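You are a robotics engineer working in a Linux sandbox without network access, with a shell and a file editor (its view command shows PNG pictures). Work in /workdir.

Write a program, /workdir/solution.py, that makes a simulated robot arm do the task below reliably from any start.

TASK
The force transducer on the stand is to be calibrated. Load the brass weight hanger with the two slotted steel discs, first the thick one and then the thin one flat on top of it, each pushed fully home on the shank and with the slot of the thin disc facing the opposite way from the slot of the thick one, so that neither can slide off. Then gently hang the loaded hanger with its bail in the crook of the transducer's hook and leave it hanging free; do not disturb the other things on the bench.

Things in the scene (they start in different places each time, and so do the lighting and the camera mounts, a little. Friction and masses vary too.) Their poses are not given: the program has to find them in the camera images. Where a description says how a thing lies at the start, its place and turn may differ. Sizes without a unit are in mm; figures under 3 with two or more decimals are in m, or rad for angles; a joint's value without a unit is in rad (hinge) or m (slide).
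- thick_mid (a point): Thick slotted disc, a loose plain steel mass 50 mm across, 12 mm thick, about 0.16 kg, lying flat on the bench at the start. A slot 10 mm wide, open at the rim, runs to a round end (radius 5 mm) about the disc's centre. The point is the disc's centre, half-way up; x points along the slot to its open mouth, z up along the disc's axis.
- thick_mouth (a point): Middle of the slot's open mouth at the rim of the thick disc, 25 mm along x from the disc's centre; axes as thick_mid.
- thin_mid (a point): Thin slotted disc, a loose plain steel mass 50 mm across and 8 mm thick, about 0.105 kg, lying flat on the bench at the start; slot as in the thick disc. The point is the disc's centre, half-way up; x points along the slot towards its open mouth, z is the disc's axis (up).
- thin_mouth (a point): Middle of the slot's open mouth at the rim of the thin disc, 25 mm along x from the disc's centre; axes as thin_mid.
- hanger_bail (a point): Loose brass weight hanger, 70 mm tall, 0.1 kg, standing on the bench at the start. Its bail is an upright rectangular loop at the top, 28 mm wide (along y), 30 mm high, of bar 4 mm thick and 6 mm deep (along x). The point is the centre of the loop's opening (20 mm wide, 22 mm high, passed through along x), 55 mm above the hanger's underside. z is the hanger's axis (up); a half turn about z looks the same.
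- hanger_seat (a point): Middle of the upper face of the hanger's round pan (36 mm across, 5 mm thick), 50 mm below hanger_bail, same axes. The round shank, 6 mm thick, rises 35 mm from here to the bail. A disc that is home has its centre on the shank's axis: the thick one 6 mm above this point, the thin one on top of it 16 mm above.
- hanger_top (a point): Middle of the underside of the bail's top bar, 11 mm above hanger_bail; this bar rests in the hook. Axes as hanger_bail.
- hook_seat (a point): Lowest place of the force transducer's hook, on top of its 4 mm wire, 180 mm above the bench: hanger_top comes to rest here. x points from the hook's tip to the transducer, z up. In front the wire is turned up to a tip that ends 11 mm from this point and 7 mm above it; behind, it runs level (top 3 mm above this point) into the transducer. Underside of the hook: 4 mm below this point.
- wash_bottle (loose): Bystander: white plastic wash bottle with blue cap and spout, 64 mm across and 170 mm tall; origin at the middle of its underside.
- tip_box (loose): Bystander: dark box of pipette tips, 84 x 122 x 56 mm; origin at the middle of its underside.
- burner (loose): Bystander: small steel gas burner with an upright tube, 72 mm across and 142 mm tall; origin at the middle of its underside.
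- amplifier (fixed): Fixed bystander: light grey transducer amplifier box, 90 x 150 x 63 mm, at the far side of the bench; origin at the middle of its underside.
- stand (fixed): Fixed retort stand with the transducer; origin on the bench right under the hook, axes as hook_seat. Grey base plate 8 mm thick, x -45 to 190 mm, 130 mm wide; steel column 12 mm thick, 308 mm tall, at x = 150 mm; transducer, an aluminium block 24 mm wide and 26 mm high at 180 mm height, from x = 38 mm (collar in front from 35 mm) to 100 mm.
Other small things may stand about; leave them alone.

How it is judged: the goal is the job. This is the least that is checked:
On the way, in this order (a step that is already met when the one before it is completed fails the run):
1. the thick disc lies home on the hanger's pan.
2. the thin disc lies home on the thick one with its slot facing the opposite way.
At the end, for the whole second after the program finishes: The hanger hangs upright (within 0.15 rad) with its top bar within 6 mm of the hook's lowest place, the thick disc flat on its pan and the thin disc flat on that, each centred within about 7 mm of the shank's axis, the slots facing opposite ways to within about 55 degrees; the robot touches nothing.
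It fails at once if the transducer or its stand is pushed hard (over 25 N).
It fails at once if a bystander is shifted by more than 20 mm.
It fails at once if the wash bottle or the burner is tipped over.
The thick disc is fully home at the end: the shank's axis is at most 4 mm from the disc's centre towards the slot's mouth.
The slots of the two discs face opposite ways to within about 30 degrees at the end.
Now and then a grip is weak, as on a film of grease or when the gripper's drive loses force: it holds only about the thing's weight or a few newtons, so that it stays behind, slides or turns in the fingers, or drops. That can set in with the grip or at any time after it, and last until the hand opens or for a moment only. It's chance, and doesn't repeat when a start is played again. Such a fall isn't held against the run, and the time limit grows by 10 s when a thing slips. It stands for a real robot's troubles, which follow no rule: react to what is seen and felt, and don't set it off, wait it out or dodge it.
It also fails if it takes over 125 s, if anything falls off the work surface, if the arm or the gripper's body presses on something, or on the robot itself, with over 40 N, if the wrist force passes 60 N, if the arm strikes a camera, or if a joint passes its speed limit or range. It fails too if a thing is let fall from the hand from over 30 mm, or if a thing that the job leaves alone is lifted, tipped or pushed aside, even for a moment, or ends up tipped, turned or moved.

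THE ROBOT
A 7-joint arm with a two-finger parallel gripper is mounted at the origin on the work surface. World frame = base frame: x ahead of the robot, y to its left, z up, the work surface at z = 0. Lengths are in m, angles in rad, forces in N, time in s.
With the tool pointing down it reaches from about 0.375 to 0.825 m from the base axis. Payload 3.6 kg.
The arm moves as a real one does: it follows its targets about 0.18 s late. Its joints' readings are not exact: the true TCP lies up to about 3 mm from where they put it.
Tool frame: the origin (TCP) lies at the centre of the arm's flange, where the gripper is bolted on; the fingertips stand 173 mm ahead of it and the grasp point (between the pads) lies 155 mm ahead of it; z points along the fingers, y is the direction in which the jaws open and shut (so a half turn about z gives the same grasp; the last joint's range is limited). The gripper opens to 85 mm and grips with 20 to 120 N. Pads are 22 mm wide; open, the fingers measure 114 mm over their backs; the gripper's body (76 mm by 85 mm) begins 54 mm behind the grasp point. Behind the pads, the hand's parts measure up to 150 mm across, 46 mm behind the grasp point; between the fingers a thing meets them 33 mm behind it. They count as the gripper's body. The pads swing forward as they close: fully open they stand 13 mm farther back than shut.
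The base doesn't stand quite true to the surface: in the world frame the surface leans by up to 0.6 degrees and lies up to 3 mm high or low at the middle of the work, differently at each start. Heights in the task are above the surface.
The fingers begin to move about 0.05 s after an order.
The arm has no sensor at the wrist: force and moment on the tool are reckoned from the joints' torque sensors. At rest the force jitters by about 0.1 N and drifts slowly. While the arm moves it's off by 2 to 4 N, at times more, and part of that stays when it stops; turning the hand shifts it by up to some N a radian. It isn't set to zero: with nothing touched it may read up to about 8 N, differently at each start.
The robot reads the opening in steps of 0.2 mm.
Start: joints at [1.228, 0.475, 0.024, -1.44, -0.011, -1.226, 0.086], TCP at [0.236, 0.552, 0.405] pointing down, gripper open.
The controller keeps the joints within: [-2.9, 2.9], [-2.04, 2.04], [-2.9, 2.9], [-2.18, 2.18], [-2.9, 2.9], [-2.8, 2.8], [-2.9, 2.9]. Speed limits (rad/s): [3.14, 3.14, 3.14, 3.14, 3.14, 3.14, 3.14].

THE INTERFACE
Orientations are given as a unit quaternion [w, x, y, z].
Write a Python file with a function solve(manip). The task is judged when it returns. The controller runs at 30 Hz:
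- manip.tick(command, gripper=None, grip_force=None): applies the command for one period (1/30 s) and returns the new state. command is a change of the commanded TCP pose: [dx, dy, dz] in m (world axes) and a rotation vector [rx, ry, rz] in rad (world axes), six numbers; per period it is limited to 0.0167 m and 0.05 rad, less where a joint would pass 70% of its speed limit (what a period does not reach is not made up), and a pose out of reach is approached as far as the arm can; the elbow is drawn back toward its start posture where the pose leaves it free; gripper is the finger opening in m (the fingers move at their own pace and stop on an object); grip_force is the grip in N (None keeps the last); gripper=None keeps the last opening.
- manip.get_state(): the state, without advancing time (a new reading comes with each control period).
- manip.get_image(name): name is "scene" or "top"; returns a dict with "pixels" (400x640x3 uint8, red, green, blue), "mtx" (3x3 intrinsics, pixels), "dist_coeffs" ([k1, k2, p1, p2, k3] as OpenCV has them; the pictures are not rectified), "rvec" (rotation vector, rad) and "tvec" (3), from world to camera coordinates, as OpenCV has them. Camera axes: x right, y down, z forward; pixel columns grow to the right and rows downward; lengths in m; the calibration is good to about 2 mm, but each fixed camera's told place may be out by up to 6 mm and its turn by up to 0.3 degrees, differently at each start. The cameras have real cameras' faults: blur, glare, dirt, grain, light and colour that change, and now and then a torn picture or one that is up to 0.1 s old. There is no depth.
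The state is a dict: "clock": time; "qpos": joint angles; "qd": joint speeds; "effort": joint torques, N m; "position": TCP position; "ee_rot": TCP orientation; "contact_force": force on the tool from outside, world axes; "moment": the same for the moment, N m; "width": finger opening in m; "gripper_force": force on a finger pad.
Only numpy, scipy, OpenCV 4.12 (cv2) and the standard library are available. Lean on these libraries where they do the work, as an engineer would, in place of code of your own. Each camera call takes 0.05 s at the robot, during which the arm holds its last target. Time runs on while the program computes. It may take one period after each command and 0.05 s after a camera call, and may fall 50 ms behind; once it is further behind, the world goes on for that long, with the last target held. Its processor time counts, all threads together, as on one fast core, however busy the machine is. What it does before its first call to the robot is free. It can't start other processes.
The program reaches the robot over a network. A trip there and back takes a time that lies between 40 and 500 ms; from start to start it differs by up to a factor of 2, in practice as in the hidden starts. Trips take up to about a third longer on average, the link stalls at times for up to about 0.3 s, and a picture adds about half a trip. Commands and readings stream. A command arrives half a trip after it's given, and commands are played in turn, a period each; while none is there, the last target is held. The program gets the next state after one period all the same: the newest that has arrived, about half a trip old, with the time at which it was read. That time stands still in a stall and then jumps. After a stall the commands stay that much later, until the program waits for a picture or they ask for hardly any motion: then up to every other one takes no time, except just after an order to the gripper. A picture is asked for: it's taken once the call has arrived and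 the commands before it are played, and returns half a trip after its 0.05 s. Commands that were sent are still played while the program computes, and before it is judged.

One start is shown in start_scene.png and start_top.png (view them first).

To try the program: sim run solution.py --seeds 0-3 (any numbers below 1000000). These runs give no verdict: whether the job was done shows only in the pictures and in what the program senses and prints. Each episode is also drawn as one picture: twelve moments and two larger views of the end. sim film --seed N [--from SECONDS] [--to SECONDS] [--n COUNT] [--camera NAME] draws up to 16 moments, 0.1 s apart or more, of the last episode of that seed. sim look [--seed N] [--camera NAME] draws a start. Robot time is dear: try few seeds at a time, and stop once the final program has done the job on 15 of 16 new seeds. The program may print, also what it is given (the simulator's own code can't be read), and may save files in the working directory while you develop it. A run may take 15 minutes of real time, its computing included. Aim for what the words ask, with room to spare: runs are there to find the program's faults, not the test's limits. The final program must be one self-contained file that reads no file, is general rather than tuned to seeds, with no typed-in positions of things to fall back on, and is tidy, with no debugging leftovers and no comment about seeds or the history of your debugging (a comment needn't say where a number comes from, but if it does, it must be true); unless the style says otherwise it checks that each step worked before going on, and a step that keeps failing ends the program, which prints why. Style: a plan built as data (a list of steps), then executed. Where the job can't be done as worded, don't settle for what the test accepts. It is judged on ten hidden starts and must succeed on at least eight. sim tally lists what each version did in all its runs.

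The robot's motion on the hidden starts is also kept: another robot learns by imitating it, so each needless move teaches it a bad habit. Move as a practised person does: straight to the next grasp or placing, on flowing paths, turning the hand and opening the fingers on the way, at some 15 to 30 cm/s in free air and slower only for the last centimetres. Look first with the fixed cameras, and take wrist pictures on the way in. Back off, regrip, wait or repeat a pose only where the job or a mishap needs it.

View /workdir/start_scene.png

View /workdir/start_top.png

```bash
cd /workdir; ls -la; sim --help; sim run --help; sim film --help; sim look --help; nproc; python3 -c "import cv2,scipy,sys;print(cv2.__version__,scipy.__version__,sys.version)"; python3 -c "import matplotlib"
```

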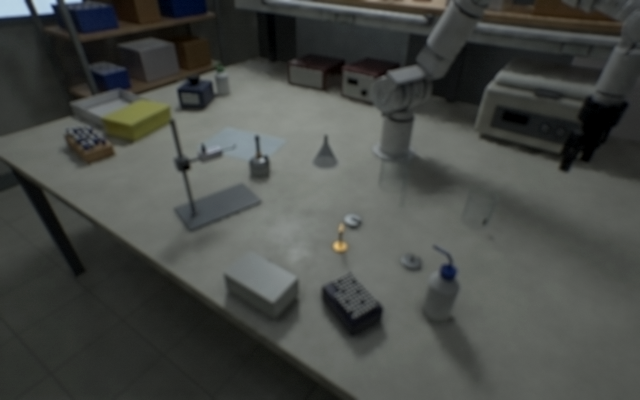

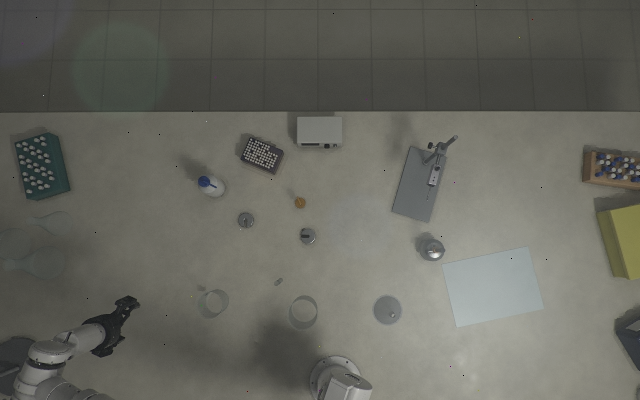

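```text
total 532
drwxr-xr-x  3 agent agent   4096 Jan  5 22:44 .
drwxr-xr-x 23 root  root    4096 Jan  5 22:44 ..
drwxr-xr-x  2 agent agent   4096 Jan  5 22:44 pics
-rw-r--r--  1 agent agent 250018 Jan  1  1970 start_scene.png
-rw-r--r--  1 agent agent 278097 Jan  1  1970 start_top.png
usage: sim [-h] {run,look,film,tally} ...

positional arguments:
  {run,look,film,tally}

options:
  -h, --help            show this help message and exit
usage: sim run [-h] [--seeds SEEDS] [--film] program

positional arguments:
  program

options:
  -h, --help     show this help message and exit
  --seeds SEEDS
  --film
usage: sim film [-h] [--seed SEED] [--from START] [--to STOP] [--n N]
                [--camera CAMERA]

options:
  -h, --help       show this help message and exit
  --seed SEED
  --from START
  --to STOP
  --n N
  --camera CAMERA
usage: sim look [-h] [--seed SEED] [--camera CAMERA]

options:
  -h, --help       show this help message and exit
  --seed SEED
  --camera CAMERA
4
4.12.0 1.16.1 3.13.15 (main, Aug  5 2026, 12:25:43) [GCC 15.3.0]
Traceback (most recent call last):
  File "<string>", line 1, in <module>
    import matplotlib
ModuleNotFoundError: No module named 'matplotlib'
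```

```bash
cd /workdir; mkdir -p data; cat > grab.py <<'E'
import numpy as np, pickle, time, os
def solve(manip):
    s=manip.get_state(); print(s)
    out={'state':s,'scene':[],'top':[]}
    for i in range(6):
        for c in('scene','top'):
            out[c].append(manip.get_image(c))
            print(c,manip.get_state()['clock'],end='; ')
    for c in('scene','top'):
        print({k:v for k,v in out[c][0].items() if k!='pixels'})
    n=len(os.listdir('data'))
    pickle.dump(out,open('data/g_%.6f.pkl'%abs(out['top'][0]['tvec'][0]),'wb'))
    print('g_%.6f.pkl'%abs(out['top'][0]['tvec'][0]))
E
time sim run grab.py --seeds 0-3; ls pics data; sim look --seed 1; sim tally
```

```text
seed 0: ran (6.18 s)
  peaks (forces smoothed over 0.04 s; joint_speed as a share of its limit): {'wrist_N': 0.01, 'joint_speed': 0.0}
  printed:
    {'clock': 0.0, 'qpos': array([ 1.22655342,  0.47555084,  0.02643118, -1.44376786, -0.00816593,
           -1.22400006,  0.08456827]), 'qd': array([-0.00140897, -0.00113376, -0.00090633, -0.00017288,  0.00056193,
            0.00200948,  0.00028703]), 'effort': array([  0.55247955, -49.71838314,  -1.89576928,  13.52393984,
            -0.85879429,  -0.4126233 ,  -0.086102  ]), 'position': array([0.23457717, 0.55161985, 0.40303375]), 'ee_rot': array([-0.00125231,  0.83407286,  0.55164932, -0.0019836 ]), 'contact_force': array([ 1.77540901,  1.12450075, -1.73759591]), 'moment': array([ 0.13728048, -0.36920853, -0.09881714]), 'gripper_force': 0.0, 'width': 0.08543999999999999}
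    scene 0.2667; top 0.7083; scene 1.125; top 1.5417; scene 1.95; top 2.3917; scene 2.7833; top 3.1583; scene 3.5917; top 3.975; scene 4.3667; top 4.7667; {'mtx': array([[365.28888889,   0.        , 319.5       ],
           [  0.        , 365.28888889, 199.5       ],
           [  0.        ,   0.        ,   1.        ]]), 'dist_coeffs': array([-0.05,  0.06,  0.  ,  0.  ,  0.  ]), 'rvec': array([ 1.17806843,  2.19373765, -1.0664483 ]), 'tvec': array([ 0.26342584, -0.2083467 ,  1.43761811])}
    {'mtx': array([[385.01666667,   0.        , 322.54444444],
           [  0.        , 385.13333333, 201.27222222],
           [  0.        ,   0.        ,   1.        ]]), 'dist_coeffs': array([ 5.900e-03, -4.444e-02, -1.500e-04, -7.000e-05,  3.001e-02]), 'rvec': array([ 2.1505785 , -2.1668743 ,  0.12484655]), 'tvec': array([0.04124534, 0.58899169, 1.20000672])}
    g_0.041245.pkl
seed 1: ran (6.88 s)
  peaks (forces smoothed over 0.04 s; joint_speed as a share of its limit): {'wrist_N': 0.23, 'joint_speed': 0.0}
  printed:
    {'clock': 0.0, 'qpos': array([ 1.23131029,  0.47925519,  0.02647685, -1.44043207, -0.00822505,
           -1.22549265,  0.08598929]), 'qd': array([ 0.00513533, -0.00028044,  0.00161177,  0.00209354,  0.00103413,
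            0.00018211,  0.00045188]), 'effort': array([ -0.04441291, -36.8597419 ,  -1.79457249,  20.01984023,
            -1.27668466,   0.63468279,  -0.10682116]), 'position': array([0.23236755, 0.5539529 , 0.40205661]), 'ee_rot': array([-6.88556204e-04,  8.33144271e-01,  5.53048539e-01, -2.73193889e-03]), 'contact_force': array([-0.46461488, -2.70321472, -0.49207388]), 'moment': array([-0.09791218,  0.0304143 , -0.1124583 ]), 'gripper_force': 0.0, 'width': 0.08543999999999999}
    scene 0.3083; top 0.7833; scene 1.25; top 1.6917; scene 2.1667; top 2.65; scene 3.1; top 3.55; scene 4.0167; top 4.5; scene 4.975; top 5.4417; {'mtx': array([[365.28888889,   0.        , 319.5       ],
           [  0.        , 365.28888889, 199.5       ],
           [  0.        ,   0.        ,   1.        ]]), 'dist_coeffs': array([-0.05,  0.06,  0.  ,  0.  ,  0.  ]), 'rvec': array([ 1.20218262,  2.14320799, -1.07940246]), 'tvec': array([ 0.23854246, -0.2133458 ,  1.41920028])}
    {'mtx': array([[385.01666667,   0.        , 322.54444444],
           [  0.        , 385.13333333, 201.27222222],
           [  0.        ,   0.        ,   1.        ]]), 'dist_coeffs': array([ 5.900e-03, -4.444e-02, -1.500e-04, -7.000e-05,  3.001e-02]), 'rvec': array([ 2.13703265, -2.18067899,  0.12801147]), 'tvec': array([0.06380589, 0.58474505, 1.21958931])}
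    g_0.063806.pkl
seed 2: ran (5.09 s)
  peaks (forces smoothed over 0.04 s; joint_speed as a share of its limit): {'wrist_N': 0.01, 'joint_speed': 0.0}
  printed:
    {'clock': 0.0, 'qpos': array([ 1.22618521,  0.47555282,  0.02653184, -1.44379415, -0.01143039,
           -1.22402922,  0.08428083]), 'qd': array([ 8.70768246e-04,  1.23042728e-04,  8.57186575e-04, -7.17800612e-04,
            3.64457732e-04,  6.66034402e-05,  3.98065000e-04]), 'effort': array([-1.76225909e-01, -4.99324487e+01, -2.66145812e+00,  1.42495071e+01,
           -1.95207709e+00, -7.61931055e-02,  1.38767158e-02]), 'position': array([0.23517334, 0.55146919, 0.40318797]), 'ee_rot': array([-4.97796878e-05,  8.33765337e-01,  5.52117940e-01, -1.06781027e-03]), 'contact_force': array([-0.15319681,  0.31103949, -1.92526268]), 'moment': array([0.05942897, 0.12690197, 0.01263641]), 'gripper_force': 0.0, 'width': 0.08543999999999999}
    scene 0.2167; top 0.55; scene 0.875; top 1.1833; scene 1.5083; top 1.825; scene 2.1333; top 2.4417; scene 2.7333; top 3.0667; scene 3.4; top 3.7; {'mtx': array([[365.28888889,   0.        , 319.5       ],
           [  0.        , 365.28888889, 199.5       ],
           [  0.        ,   0.        ,   1.        ]]), 'dist_coeffs': array([-0.05,  0.06,  0.  ,  0.  ,  0.  ]), 'rvec': array([ 1.19606735,  2.18690575, -1.10057443]), 'tvec': array([ 0.28594483, -0.21977807,  1.44086849])}
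    {'mtx': array([[385.01666667,   0.        , 322.54444444],
           [  0.        , 385.13333333, 201.27222222],
           [  0.        ,   0.        ,   1.        ]]), 'dist_coeffs': array([ 5.900e-03, -4.444e-02, -1.500e-04, -7.000e-05,  3.001e-02]), 'rvec': array([ 2.18240074, -2.1483579 ,  0.15606274]), 'tvec': array([0.02749802, 0.59219411, 1.22090609])}
    g_0.027498.pkl
seed 3: ran (7.05 s)
  peaks (forces smoothed over 0.04 s; joint_speed as a share of its limit): {'wrist_N': 0.19, 'joint_speed': 0.0}
  printed:
    {'clock': 0.0, 'qpos': array([ 1.22395654,  0.47923164,  0.02653243, -1.44374992, -0.00818081,
           -1.22397207,  0.08424366]), 'qd': array([ 1.02734391e-03, -6.97744752e-04,  1.41929015e-04, -1.37083279e-04,
           -3.78446810e-05, -1.02988451e-03, -7.42589839e-05]), 'effort': array([ 6.62880987e-01, -3.58860972e+01, -1.94559891e+00,  1.21797843e+01,
           -9.13681887e-01, -3.10625663e-01,  2.63375268e-03]), 'position': array([0.23616599, 0.55157538, 0.40083251]), 'ee_rot': array([-1.82272639e-04,  8.34672496e-01,  5.50735779e-01, -3.44868577e-03]), 'contact_force': array([1.02670164, 1.07609503, 2.20579646]), 'moment': array([ 0.13986995, -0.12207731, -0.01306623]), 'gripper_force': 0.0, 'width': 0.08543999999999999}
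    scene 0.3333; top 0.7917; scene 1.25; top 1.7583; scene 2.2583; top 2.7167; scene 3.1917; top 3.6583; scene 4.1417; top 4.6; scene 5.1167; top 5.6; {'mtx': array([[365.28888889,   0.        , 319.5       ],
           [  0.        , 365.28888889, 199.5       ],
           [  0.        ,   0.        ,   1.        ]]), 'dist_coeffs': array([-0.05,  0.06,  0.  ,  0.  ,  0.  ]), 'rvec': array([ 1.20548762,  2.18774965, -1.08246917]), 'tvec': array([ 0.27867594, -0.22611443,  1.4332528 ])}
    {'mtx': array([[385.01666667,   0.        , 322.54444444],
           [  0.        , 385.13333333, 201.27222222],
           [  0.        ,   0.        ,   1.        ]]), 'dist_coeffs': array([ 5.900e-03, -4.444e-02, -1.500e-04, -7.000e-05,  3.001e-02]), 'rvec': array([ 2.18741076, -2.13792302,  0.09895439]), 'tvec': array([0.05086519, 0.56795179, 1.22996578])}
    g_0.050865.pkl
4 run
data:
g_0.027498.pkl
g_0.041245.pkl
g_0.050865.pkl
g_0.063806.pkl

pics:
picture: /workdir/pics/look_1.png
version 1, grab.py: 4 runs, on seeds 0-3; peak wrist force 0 N, highest fall 0 mm, largest shift of a thing to be left alone 0 mm
The program as it stands hasn't run.

real	0m14.539s
user	0m0.026s
sys	0m0.025s
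```

View /workdir/pics/look_1.png

```bash
cd /workdir; mv data/g_0.041245.pkl data/s0.pkl; mv data/g_0.063806.pkl data/s1.pkl; mv data/g_0.027498.pkl data/s2.pkl; mv data/g_0.050865.pkl data/s3.pkl
cat > v.py <<'E'
import pickle,cv2,numpy as np
for s in range(4):
    d=pickle.load(open(f'data/s{s}.pkl','rb'))
    t=np.median([i['pixels'] for i in d['top']],0).astype(np.uint8)[100:340,160:500,::-1]
    c=np.median([i['pixels'] for i in d['scene']],0).astype(np.uint8)[100:340,150:490,::-1]
    cv2.imwrite(f'pics/z{s}.png',cv2.resize(np.vstack([t,c]),None,fx=4,fy=4,interpolation=cv2.INTER_CUBIC))
E
python3 v.py; ls pics
```

View /workdir/pics/z0.png

View /workdir/pics/z1.png

View /workdir/pics/z2.png

View /workdir/pics/z3.png

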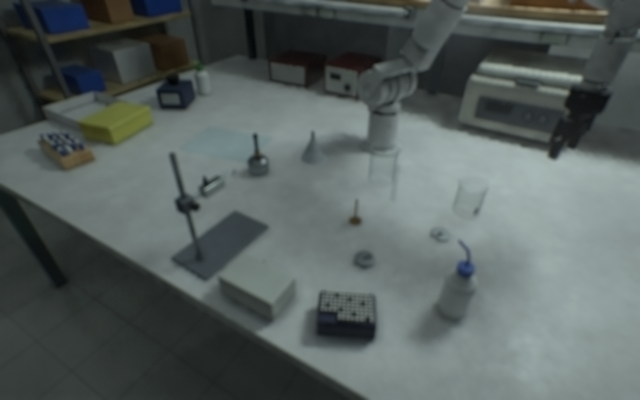

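```text
look_1.png
z0.png
z1.png
z2.png
z3.png
```

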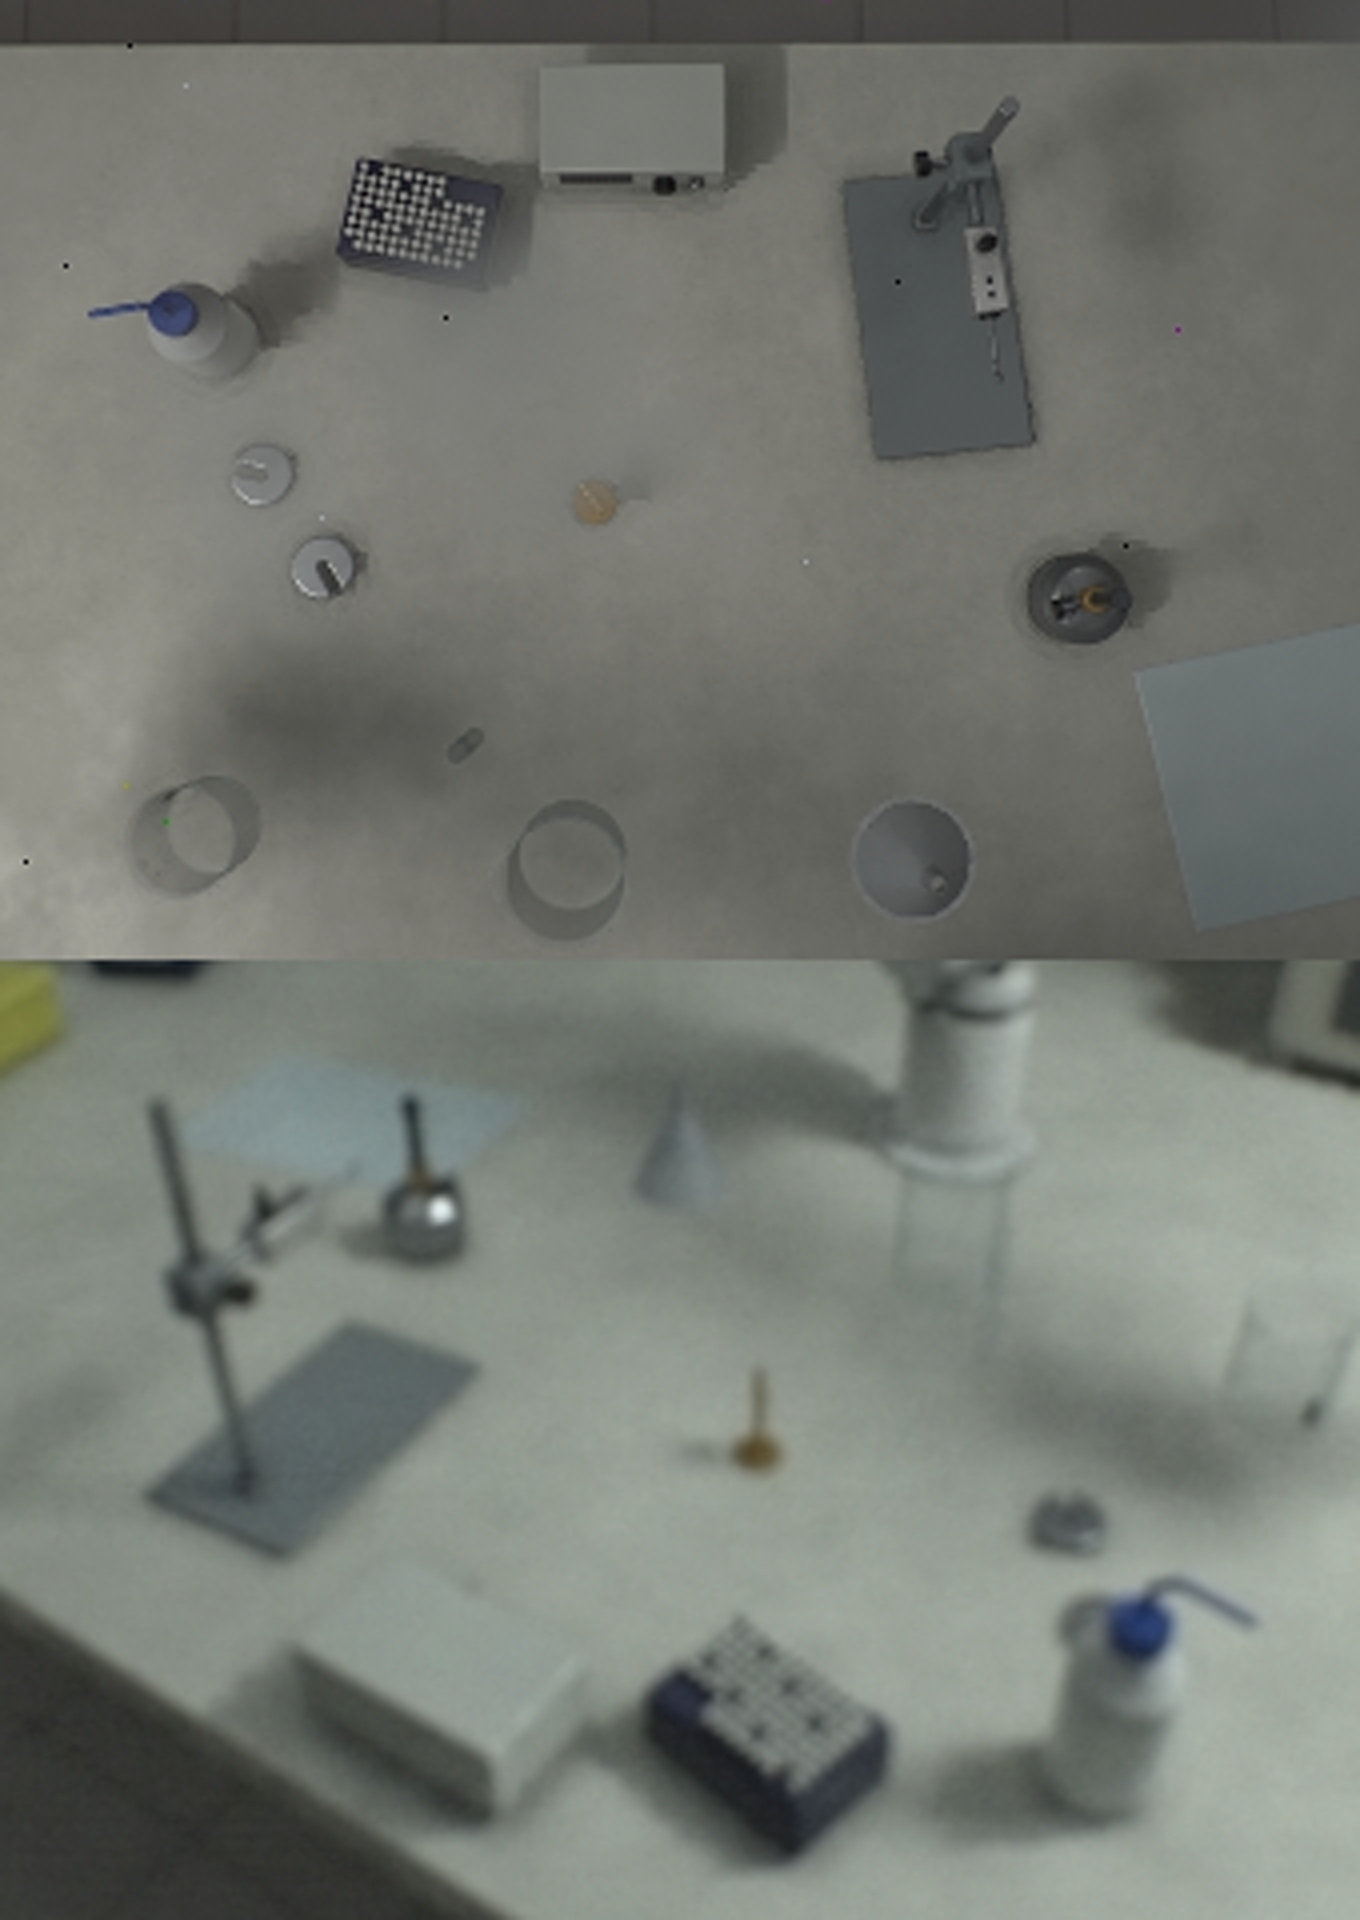

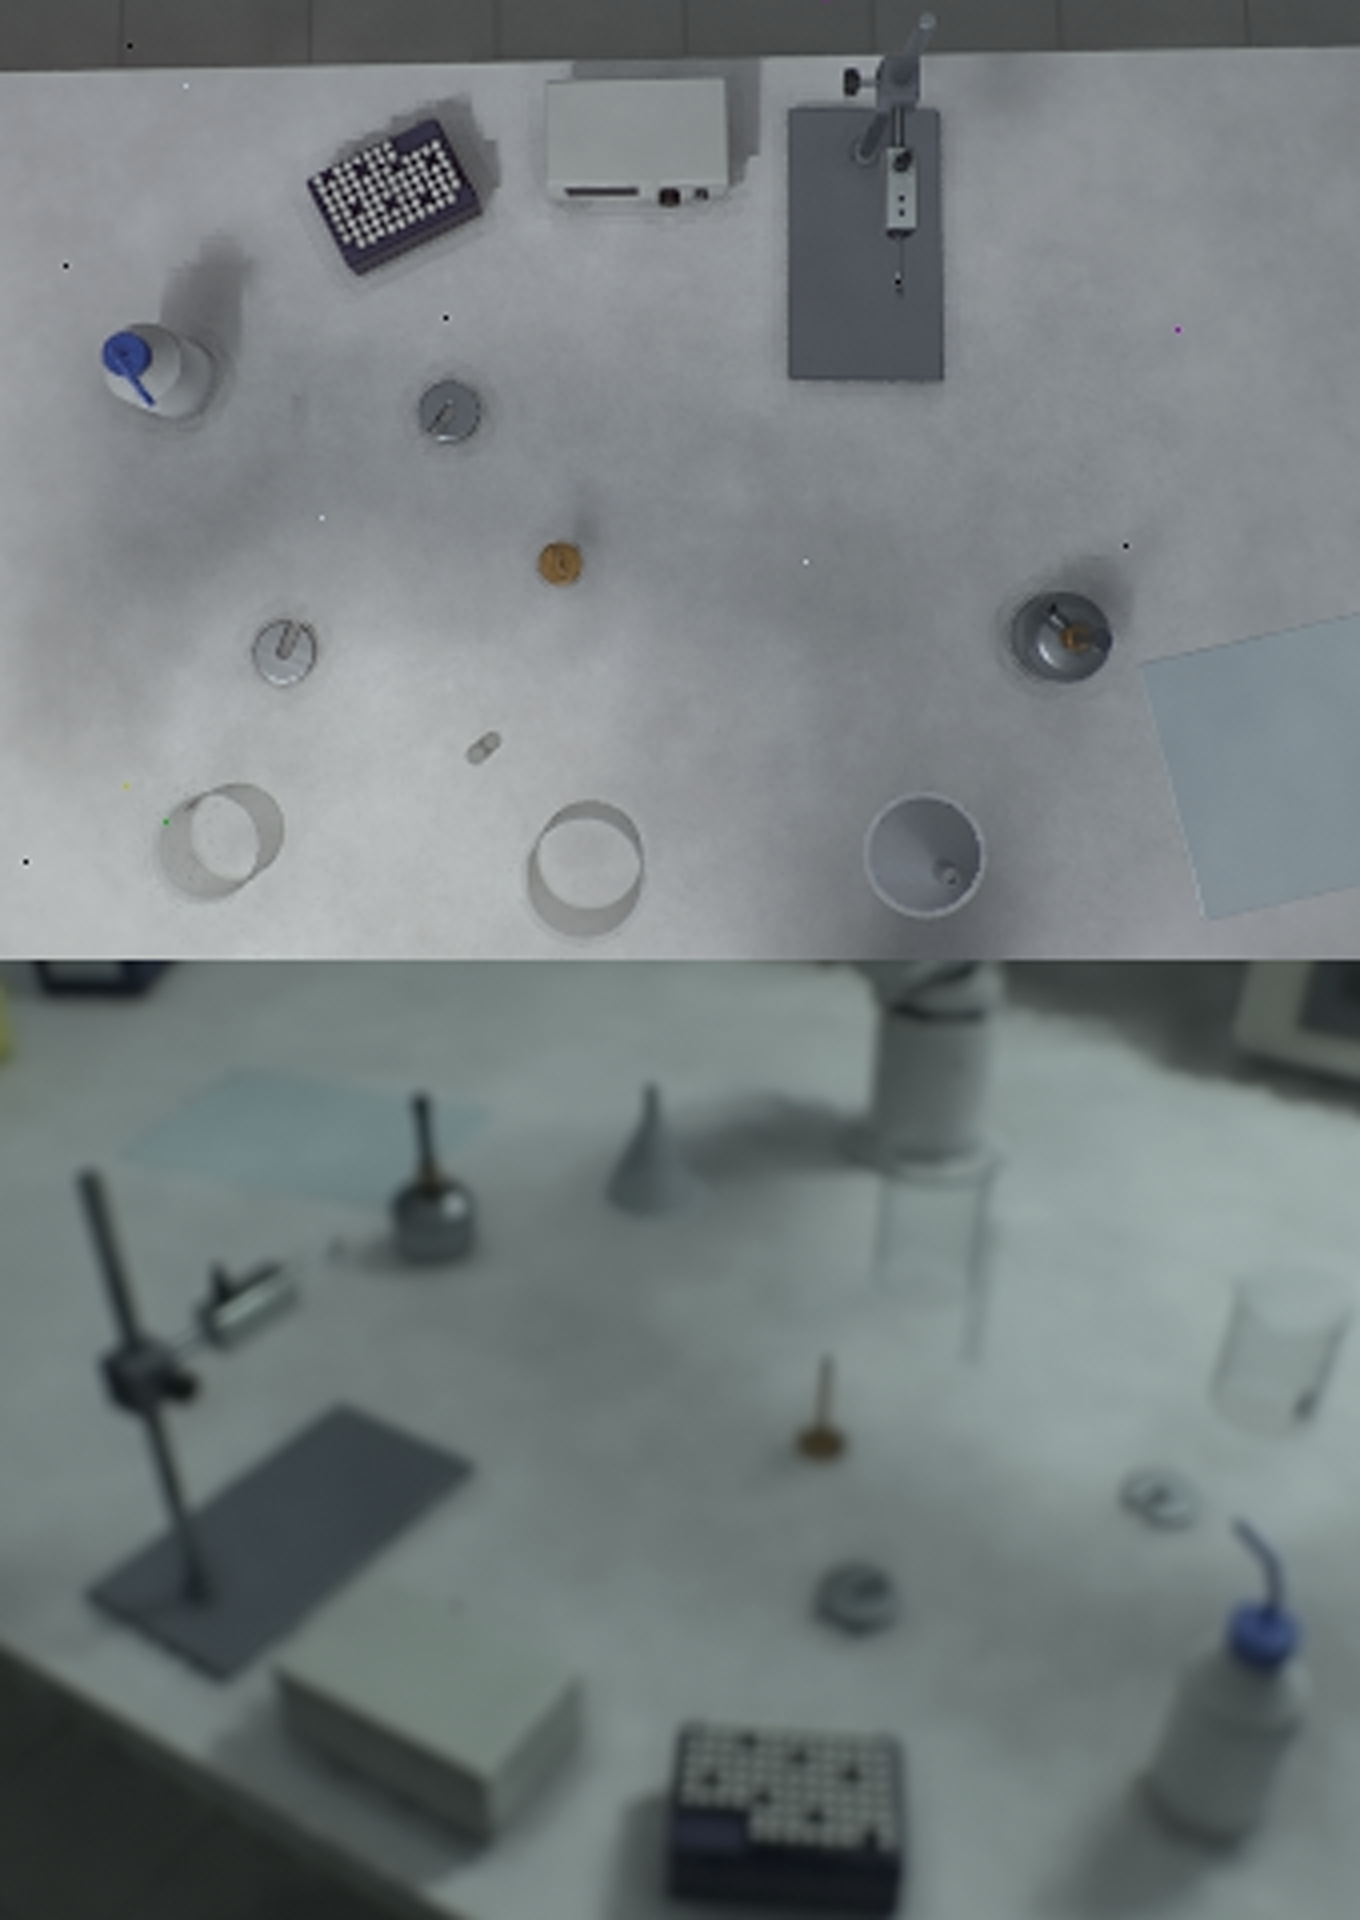

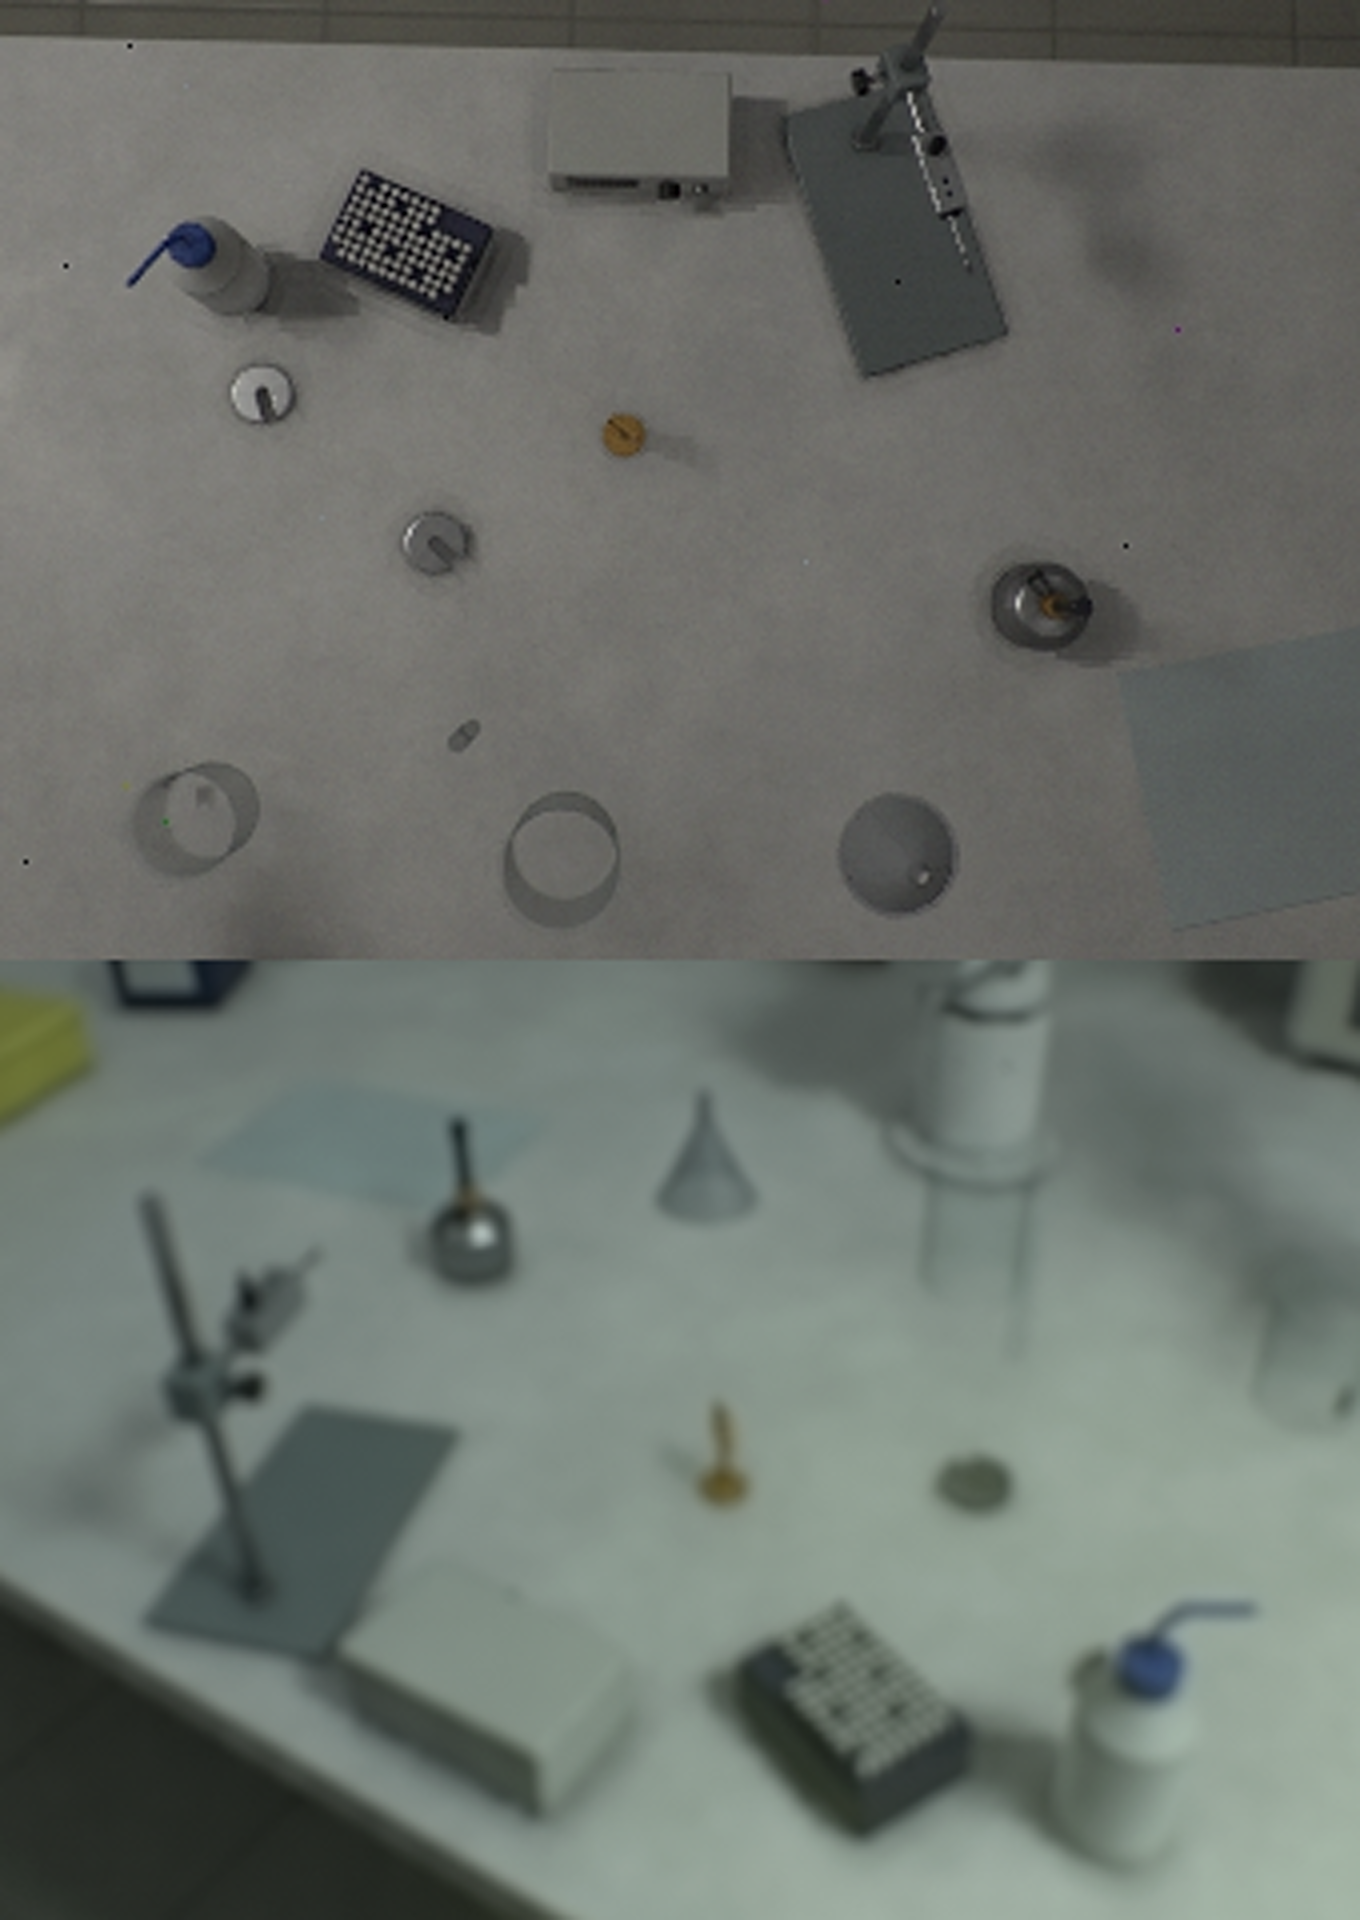

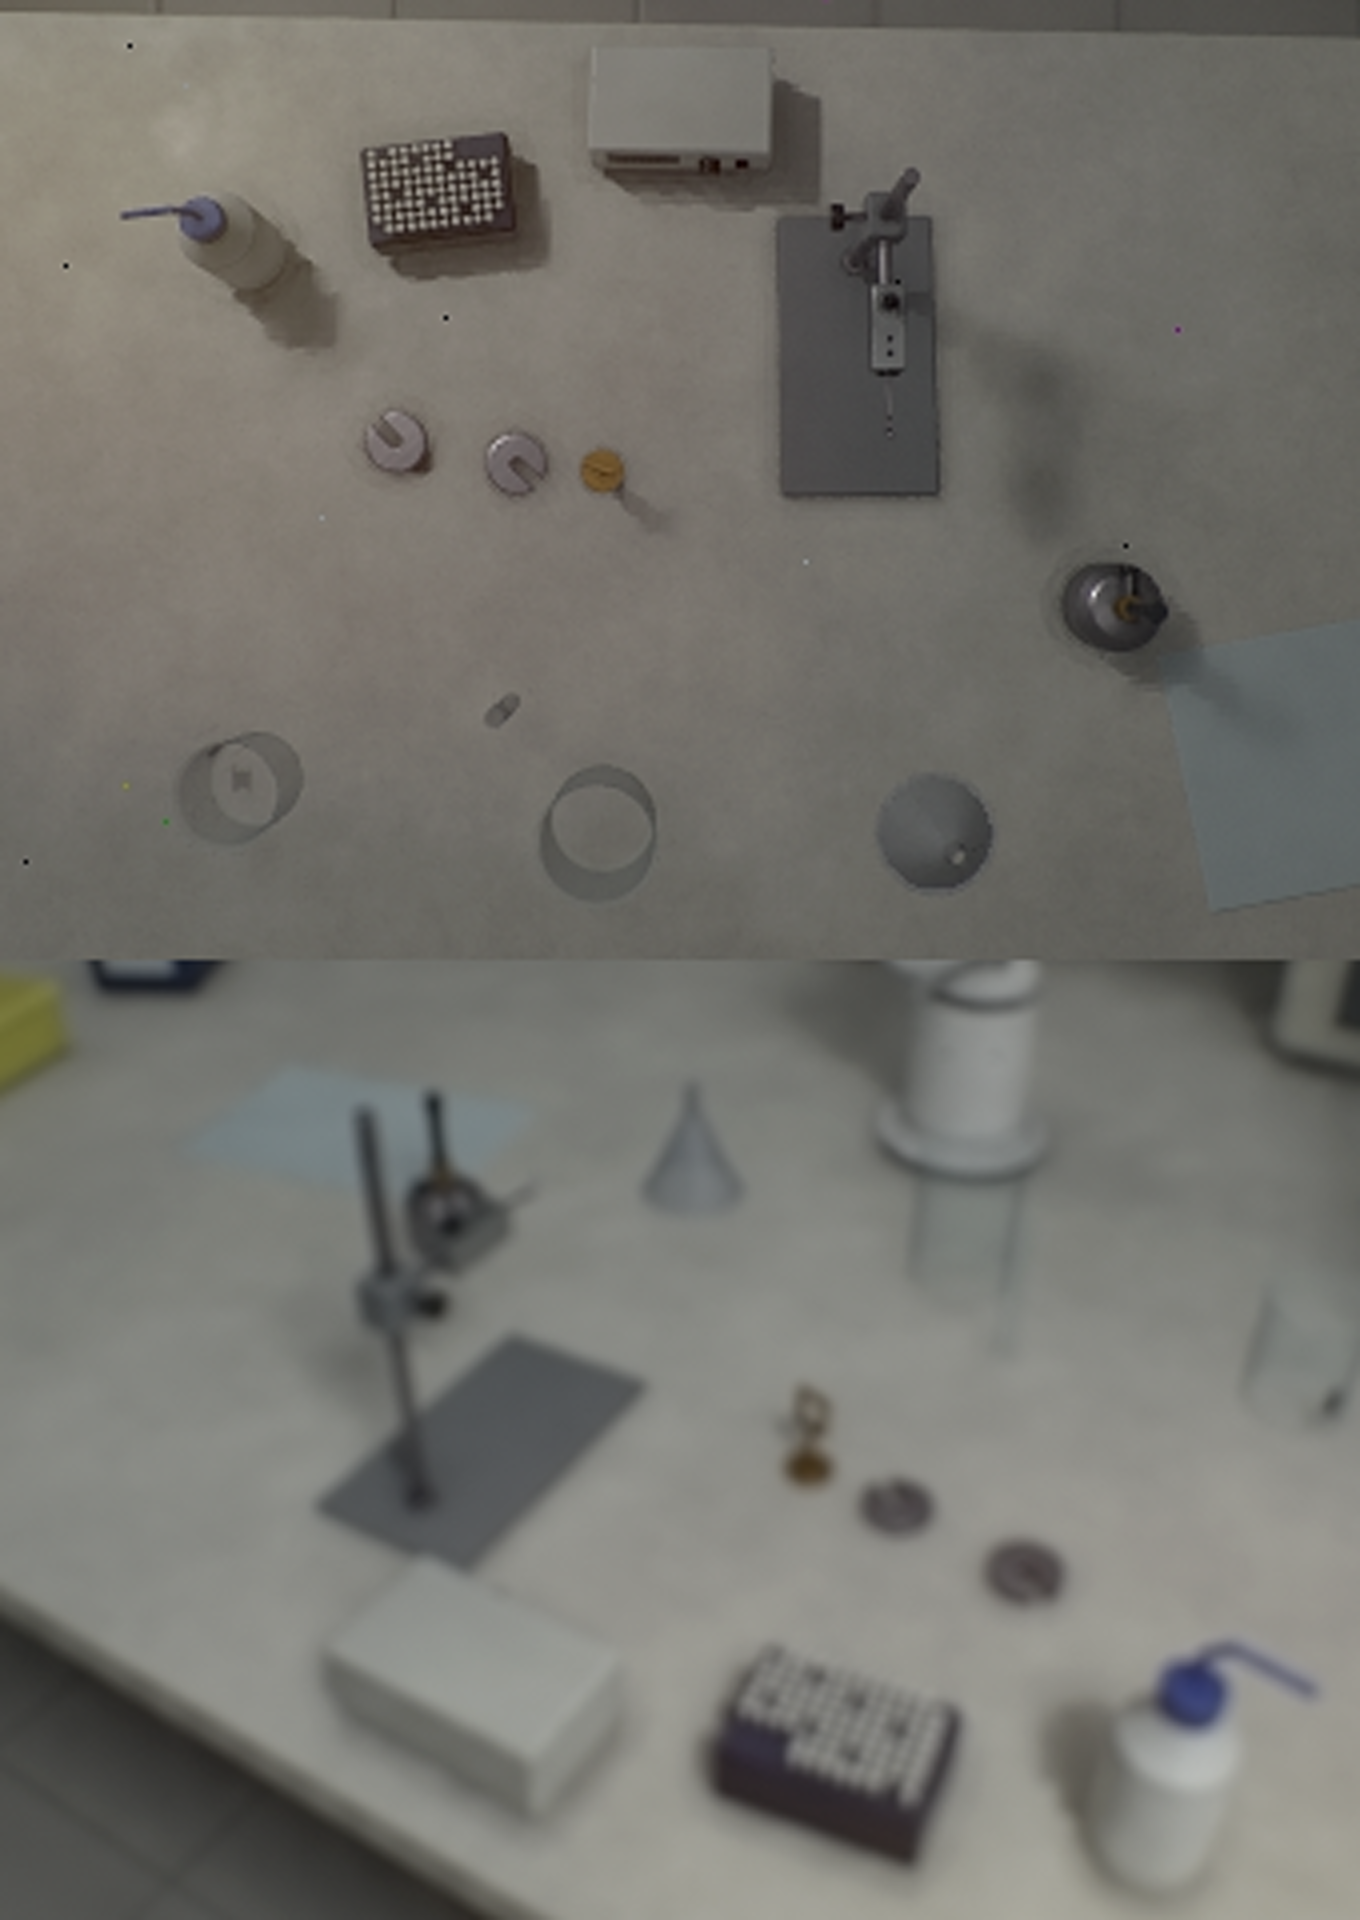

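```bash
cd /workdir; cat > v.py <<'E'
import pickle,cv2,numpy as np
P={0:([(262,474),(323,567),(595,502),(990,320)],[(1080,1625),(1068,1522),(757,1425),(300,1200)]),
1:([(450,411),(285,652),(560,563),(900,240)],[(857,1598),(1160,1500),(822,1415),(290,1280)]),
2:([(262,393),(435,543),(624,435),(955,220)],[(1095,1680),(975,1484),(722,1460),(280,1290)]),
3:([(396,441),(516,463),(602,470),(888,380)],[(1025,1572),(897,1506),(808,1440),(490,1220)])}
rows=[]
for s in range(4):
    d=pickle.load(open(f'data/s{s}.pkl','rb'))
    for c,pts,o in(('top',P[s][0],(160,100)),('scene',P[s][1],(150,100-240))):
        A=np.array([i['pixels'] for i in d[c]]).astype(np.float32)
        R=cv2.Rodrigues(d[c][0]['rvec'])[0]
        print(s,c,(-R.T@d[c][0]['tvec']).round(3),A[:,150:300,200:450].mean((1,2,3)).round(1),np.median(A[:,150:300,200:450].std(0)).round(2),[np.round(cv2.phaseCorrelate(A[0,...,1],a[...,1])[0],2).tolist() for a in A[1:]])
        r=[]
        for u,v in pts:
            u=u//4+o[0];v=v//4+o[1]
            for im in (A[0],A.mean(0)):
                q=im[v-18:v+18,u-18:u+18,::-1]
                q=(q-q.min())/(q.max()-q.min())*255
                r.append(cv2.resize(q,None,fx=6,fy=6,interpolation=cv2.INTER_NEAREST))
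        rows.append(np.hstack(r))
cv2.imwrite('pics/a.png',np.vstack(rows))
E
python3 v.py
```

View /workdir/pics/a.png

```text
0 top [0.443 0.033 1.261] [109.8 109.8 109.8 109.8 109.8 109.8] 0.75 [[0.0, -0.01], [0.01, -0.0], [0.01, 0.0], [0.01, -0.01], [0.0, -0.01]]
0 scene [1.208 0.463 0.712] [131.2 129.5 135.3 135.6 129.4 134.1] 9.21 [[-0.0, -0.0], [0.0, -0.01], [-0.02, -0.0], [-0.01, -0.0], [-0.01, 0.0]]
1 top [0.436 0.052 1.281] [136.3 136.3 136.3 136.4 136.3 136.3] 0.75 [[0.0, -0.0], [0.0, 0.0], [0.0, -0.0], [0.01, 0.0], [0.0, 0.0]]
1 scene [1.216 0.446 0.663] [116.6 119.  118.3 116.8 118.8 114.7] 2.63 [[-0.0, -0.01], [-0.01, -0.01], [0.01, -0.0], [0.01, -0.0], [-0.01, 0.0]]
2 top [0.434 0.059 1.284] [104.3 104.9 104.4 103.9 104.3 104.2] 2.87 [[0.0, 0.0], [0.01, 0.01], [0.0, 0.0], [0.01, 0.0], [0.02, 0.01]]
2 scene [1.226 0.469 0.696] [125.7 126.4 127.3 126.6 125.9 126.2] 1.97 [[0.01, -0.02], [-0.01, -0.0], [-0.01, -0.01], [0.0, -0.0], [-0.0, 0.01]]
3 top [0.437 0.048 1.282] [106.7 106.6 106.6 106.6 106.7 106.7] 1.0 [[0.0, 0.0], [-0.01, -0.0], [0.0, -0.01], [-0.01, 0.0], [-0.0, 0.0]]
3 scene [1.219 0.456 0.699] [129.2 128.3 128.7 125.9 129.5 127.6] 2.54 [[-0.01, -0.0], [0.0, 0.01], [-0.0, 0.01], [0.0, 0.0], [-0.0, 0.01]]
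[ WARN:0@0.303] global loadsave.cpp:1063 imwrite_ Unsupported depth image for selected encoder is fallbacked to CV_8U.
```

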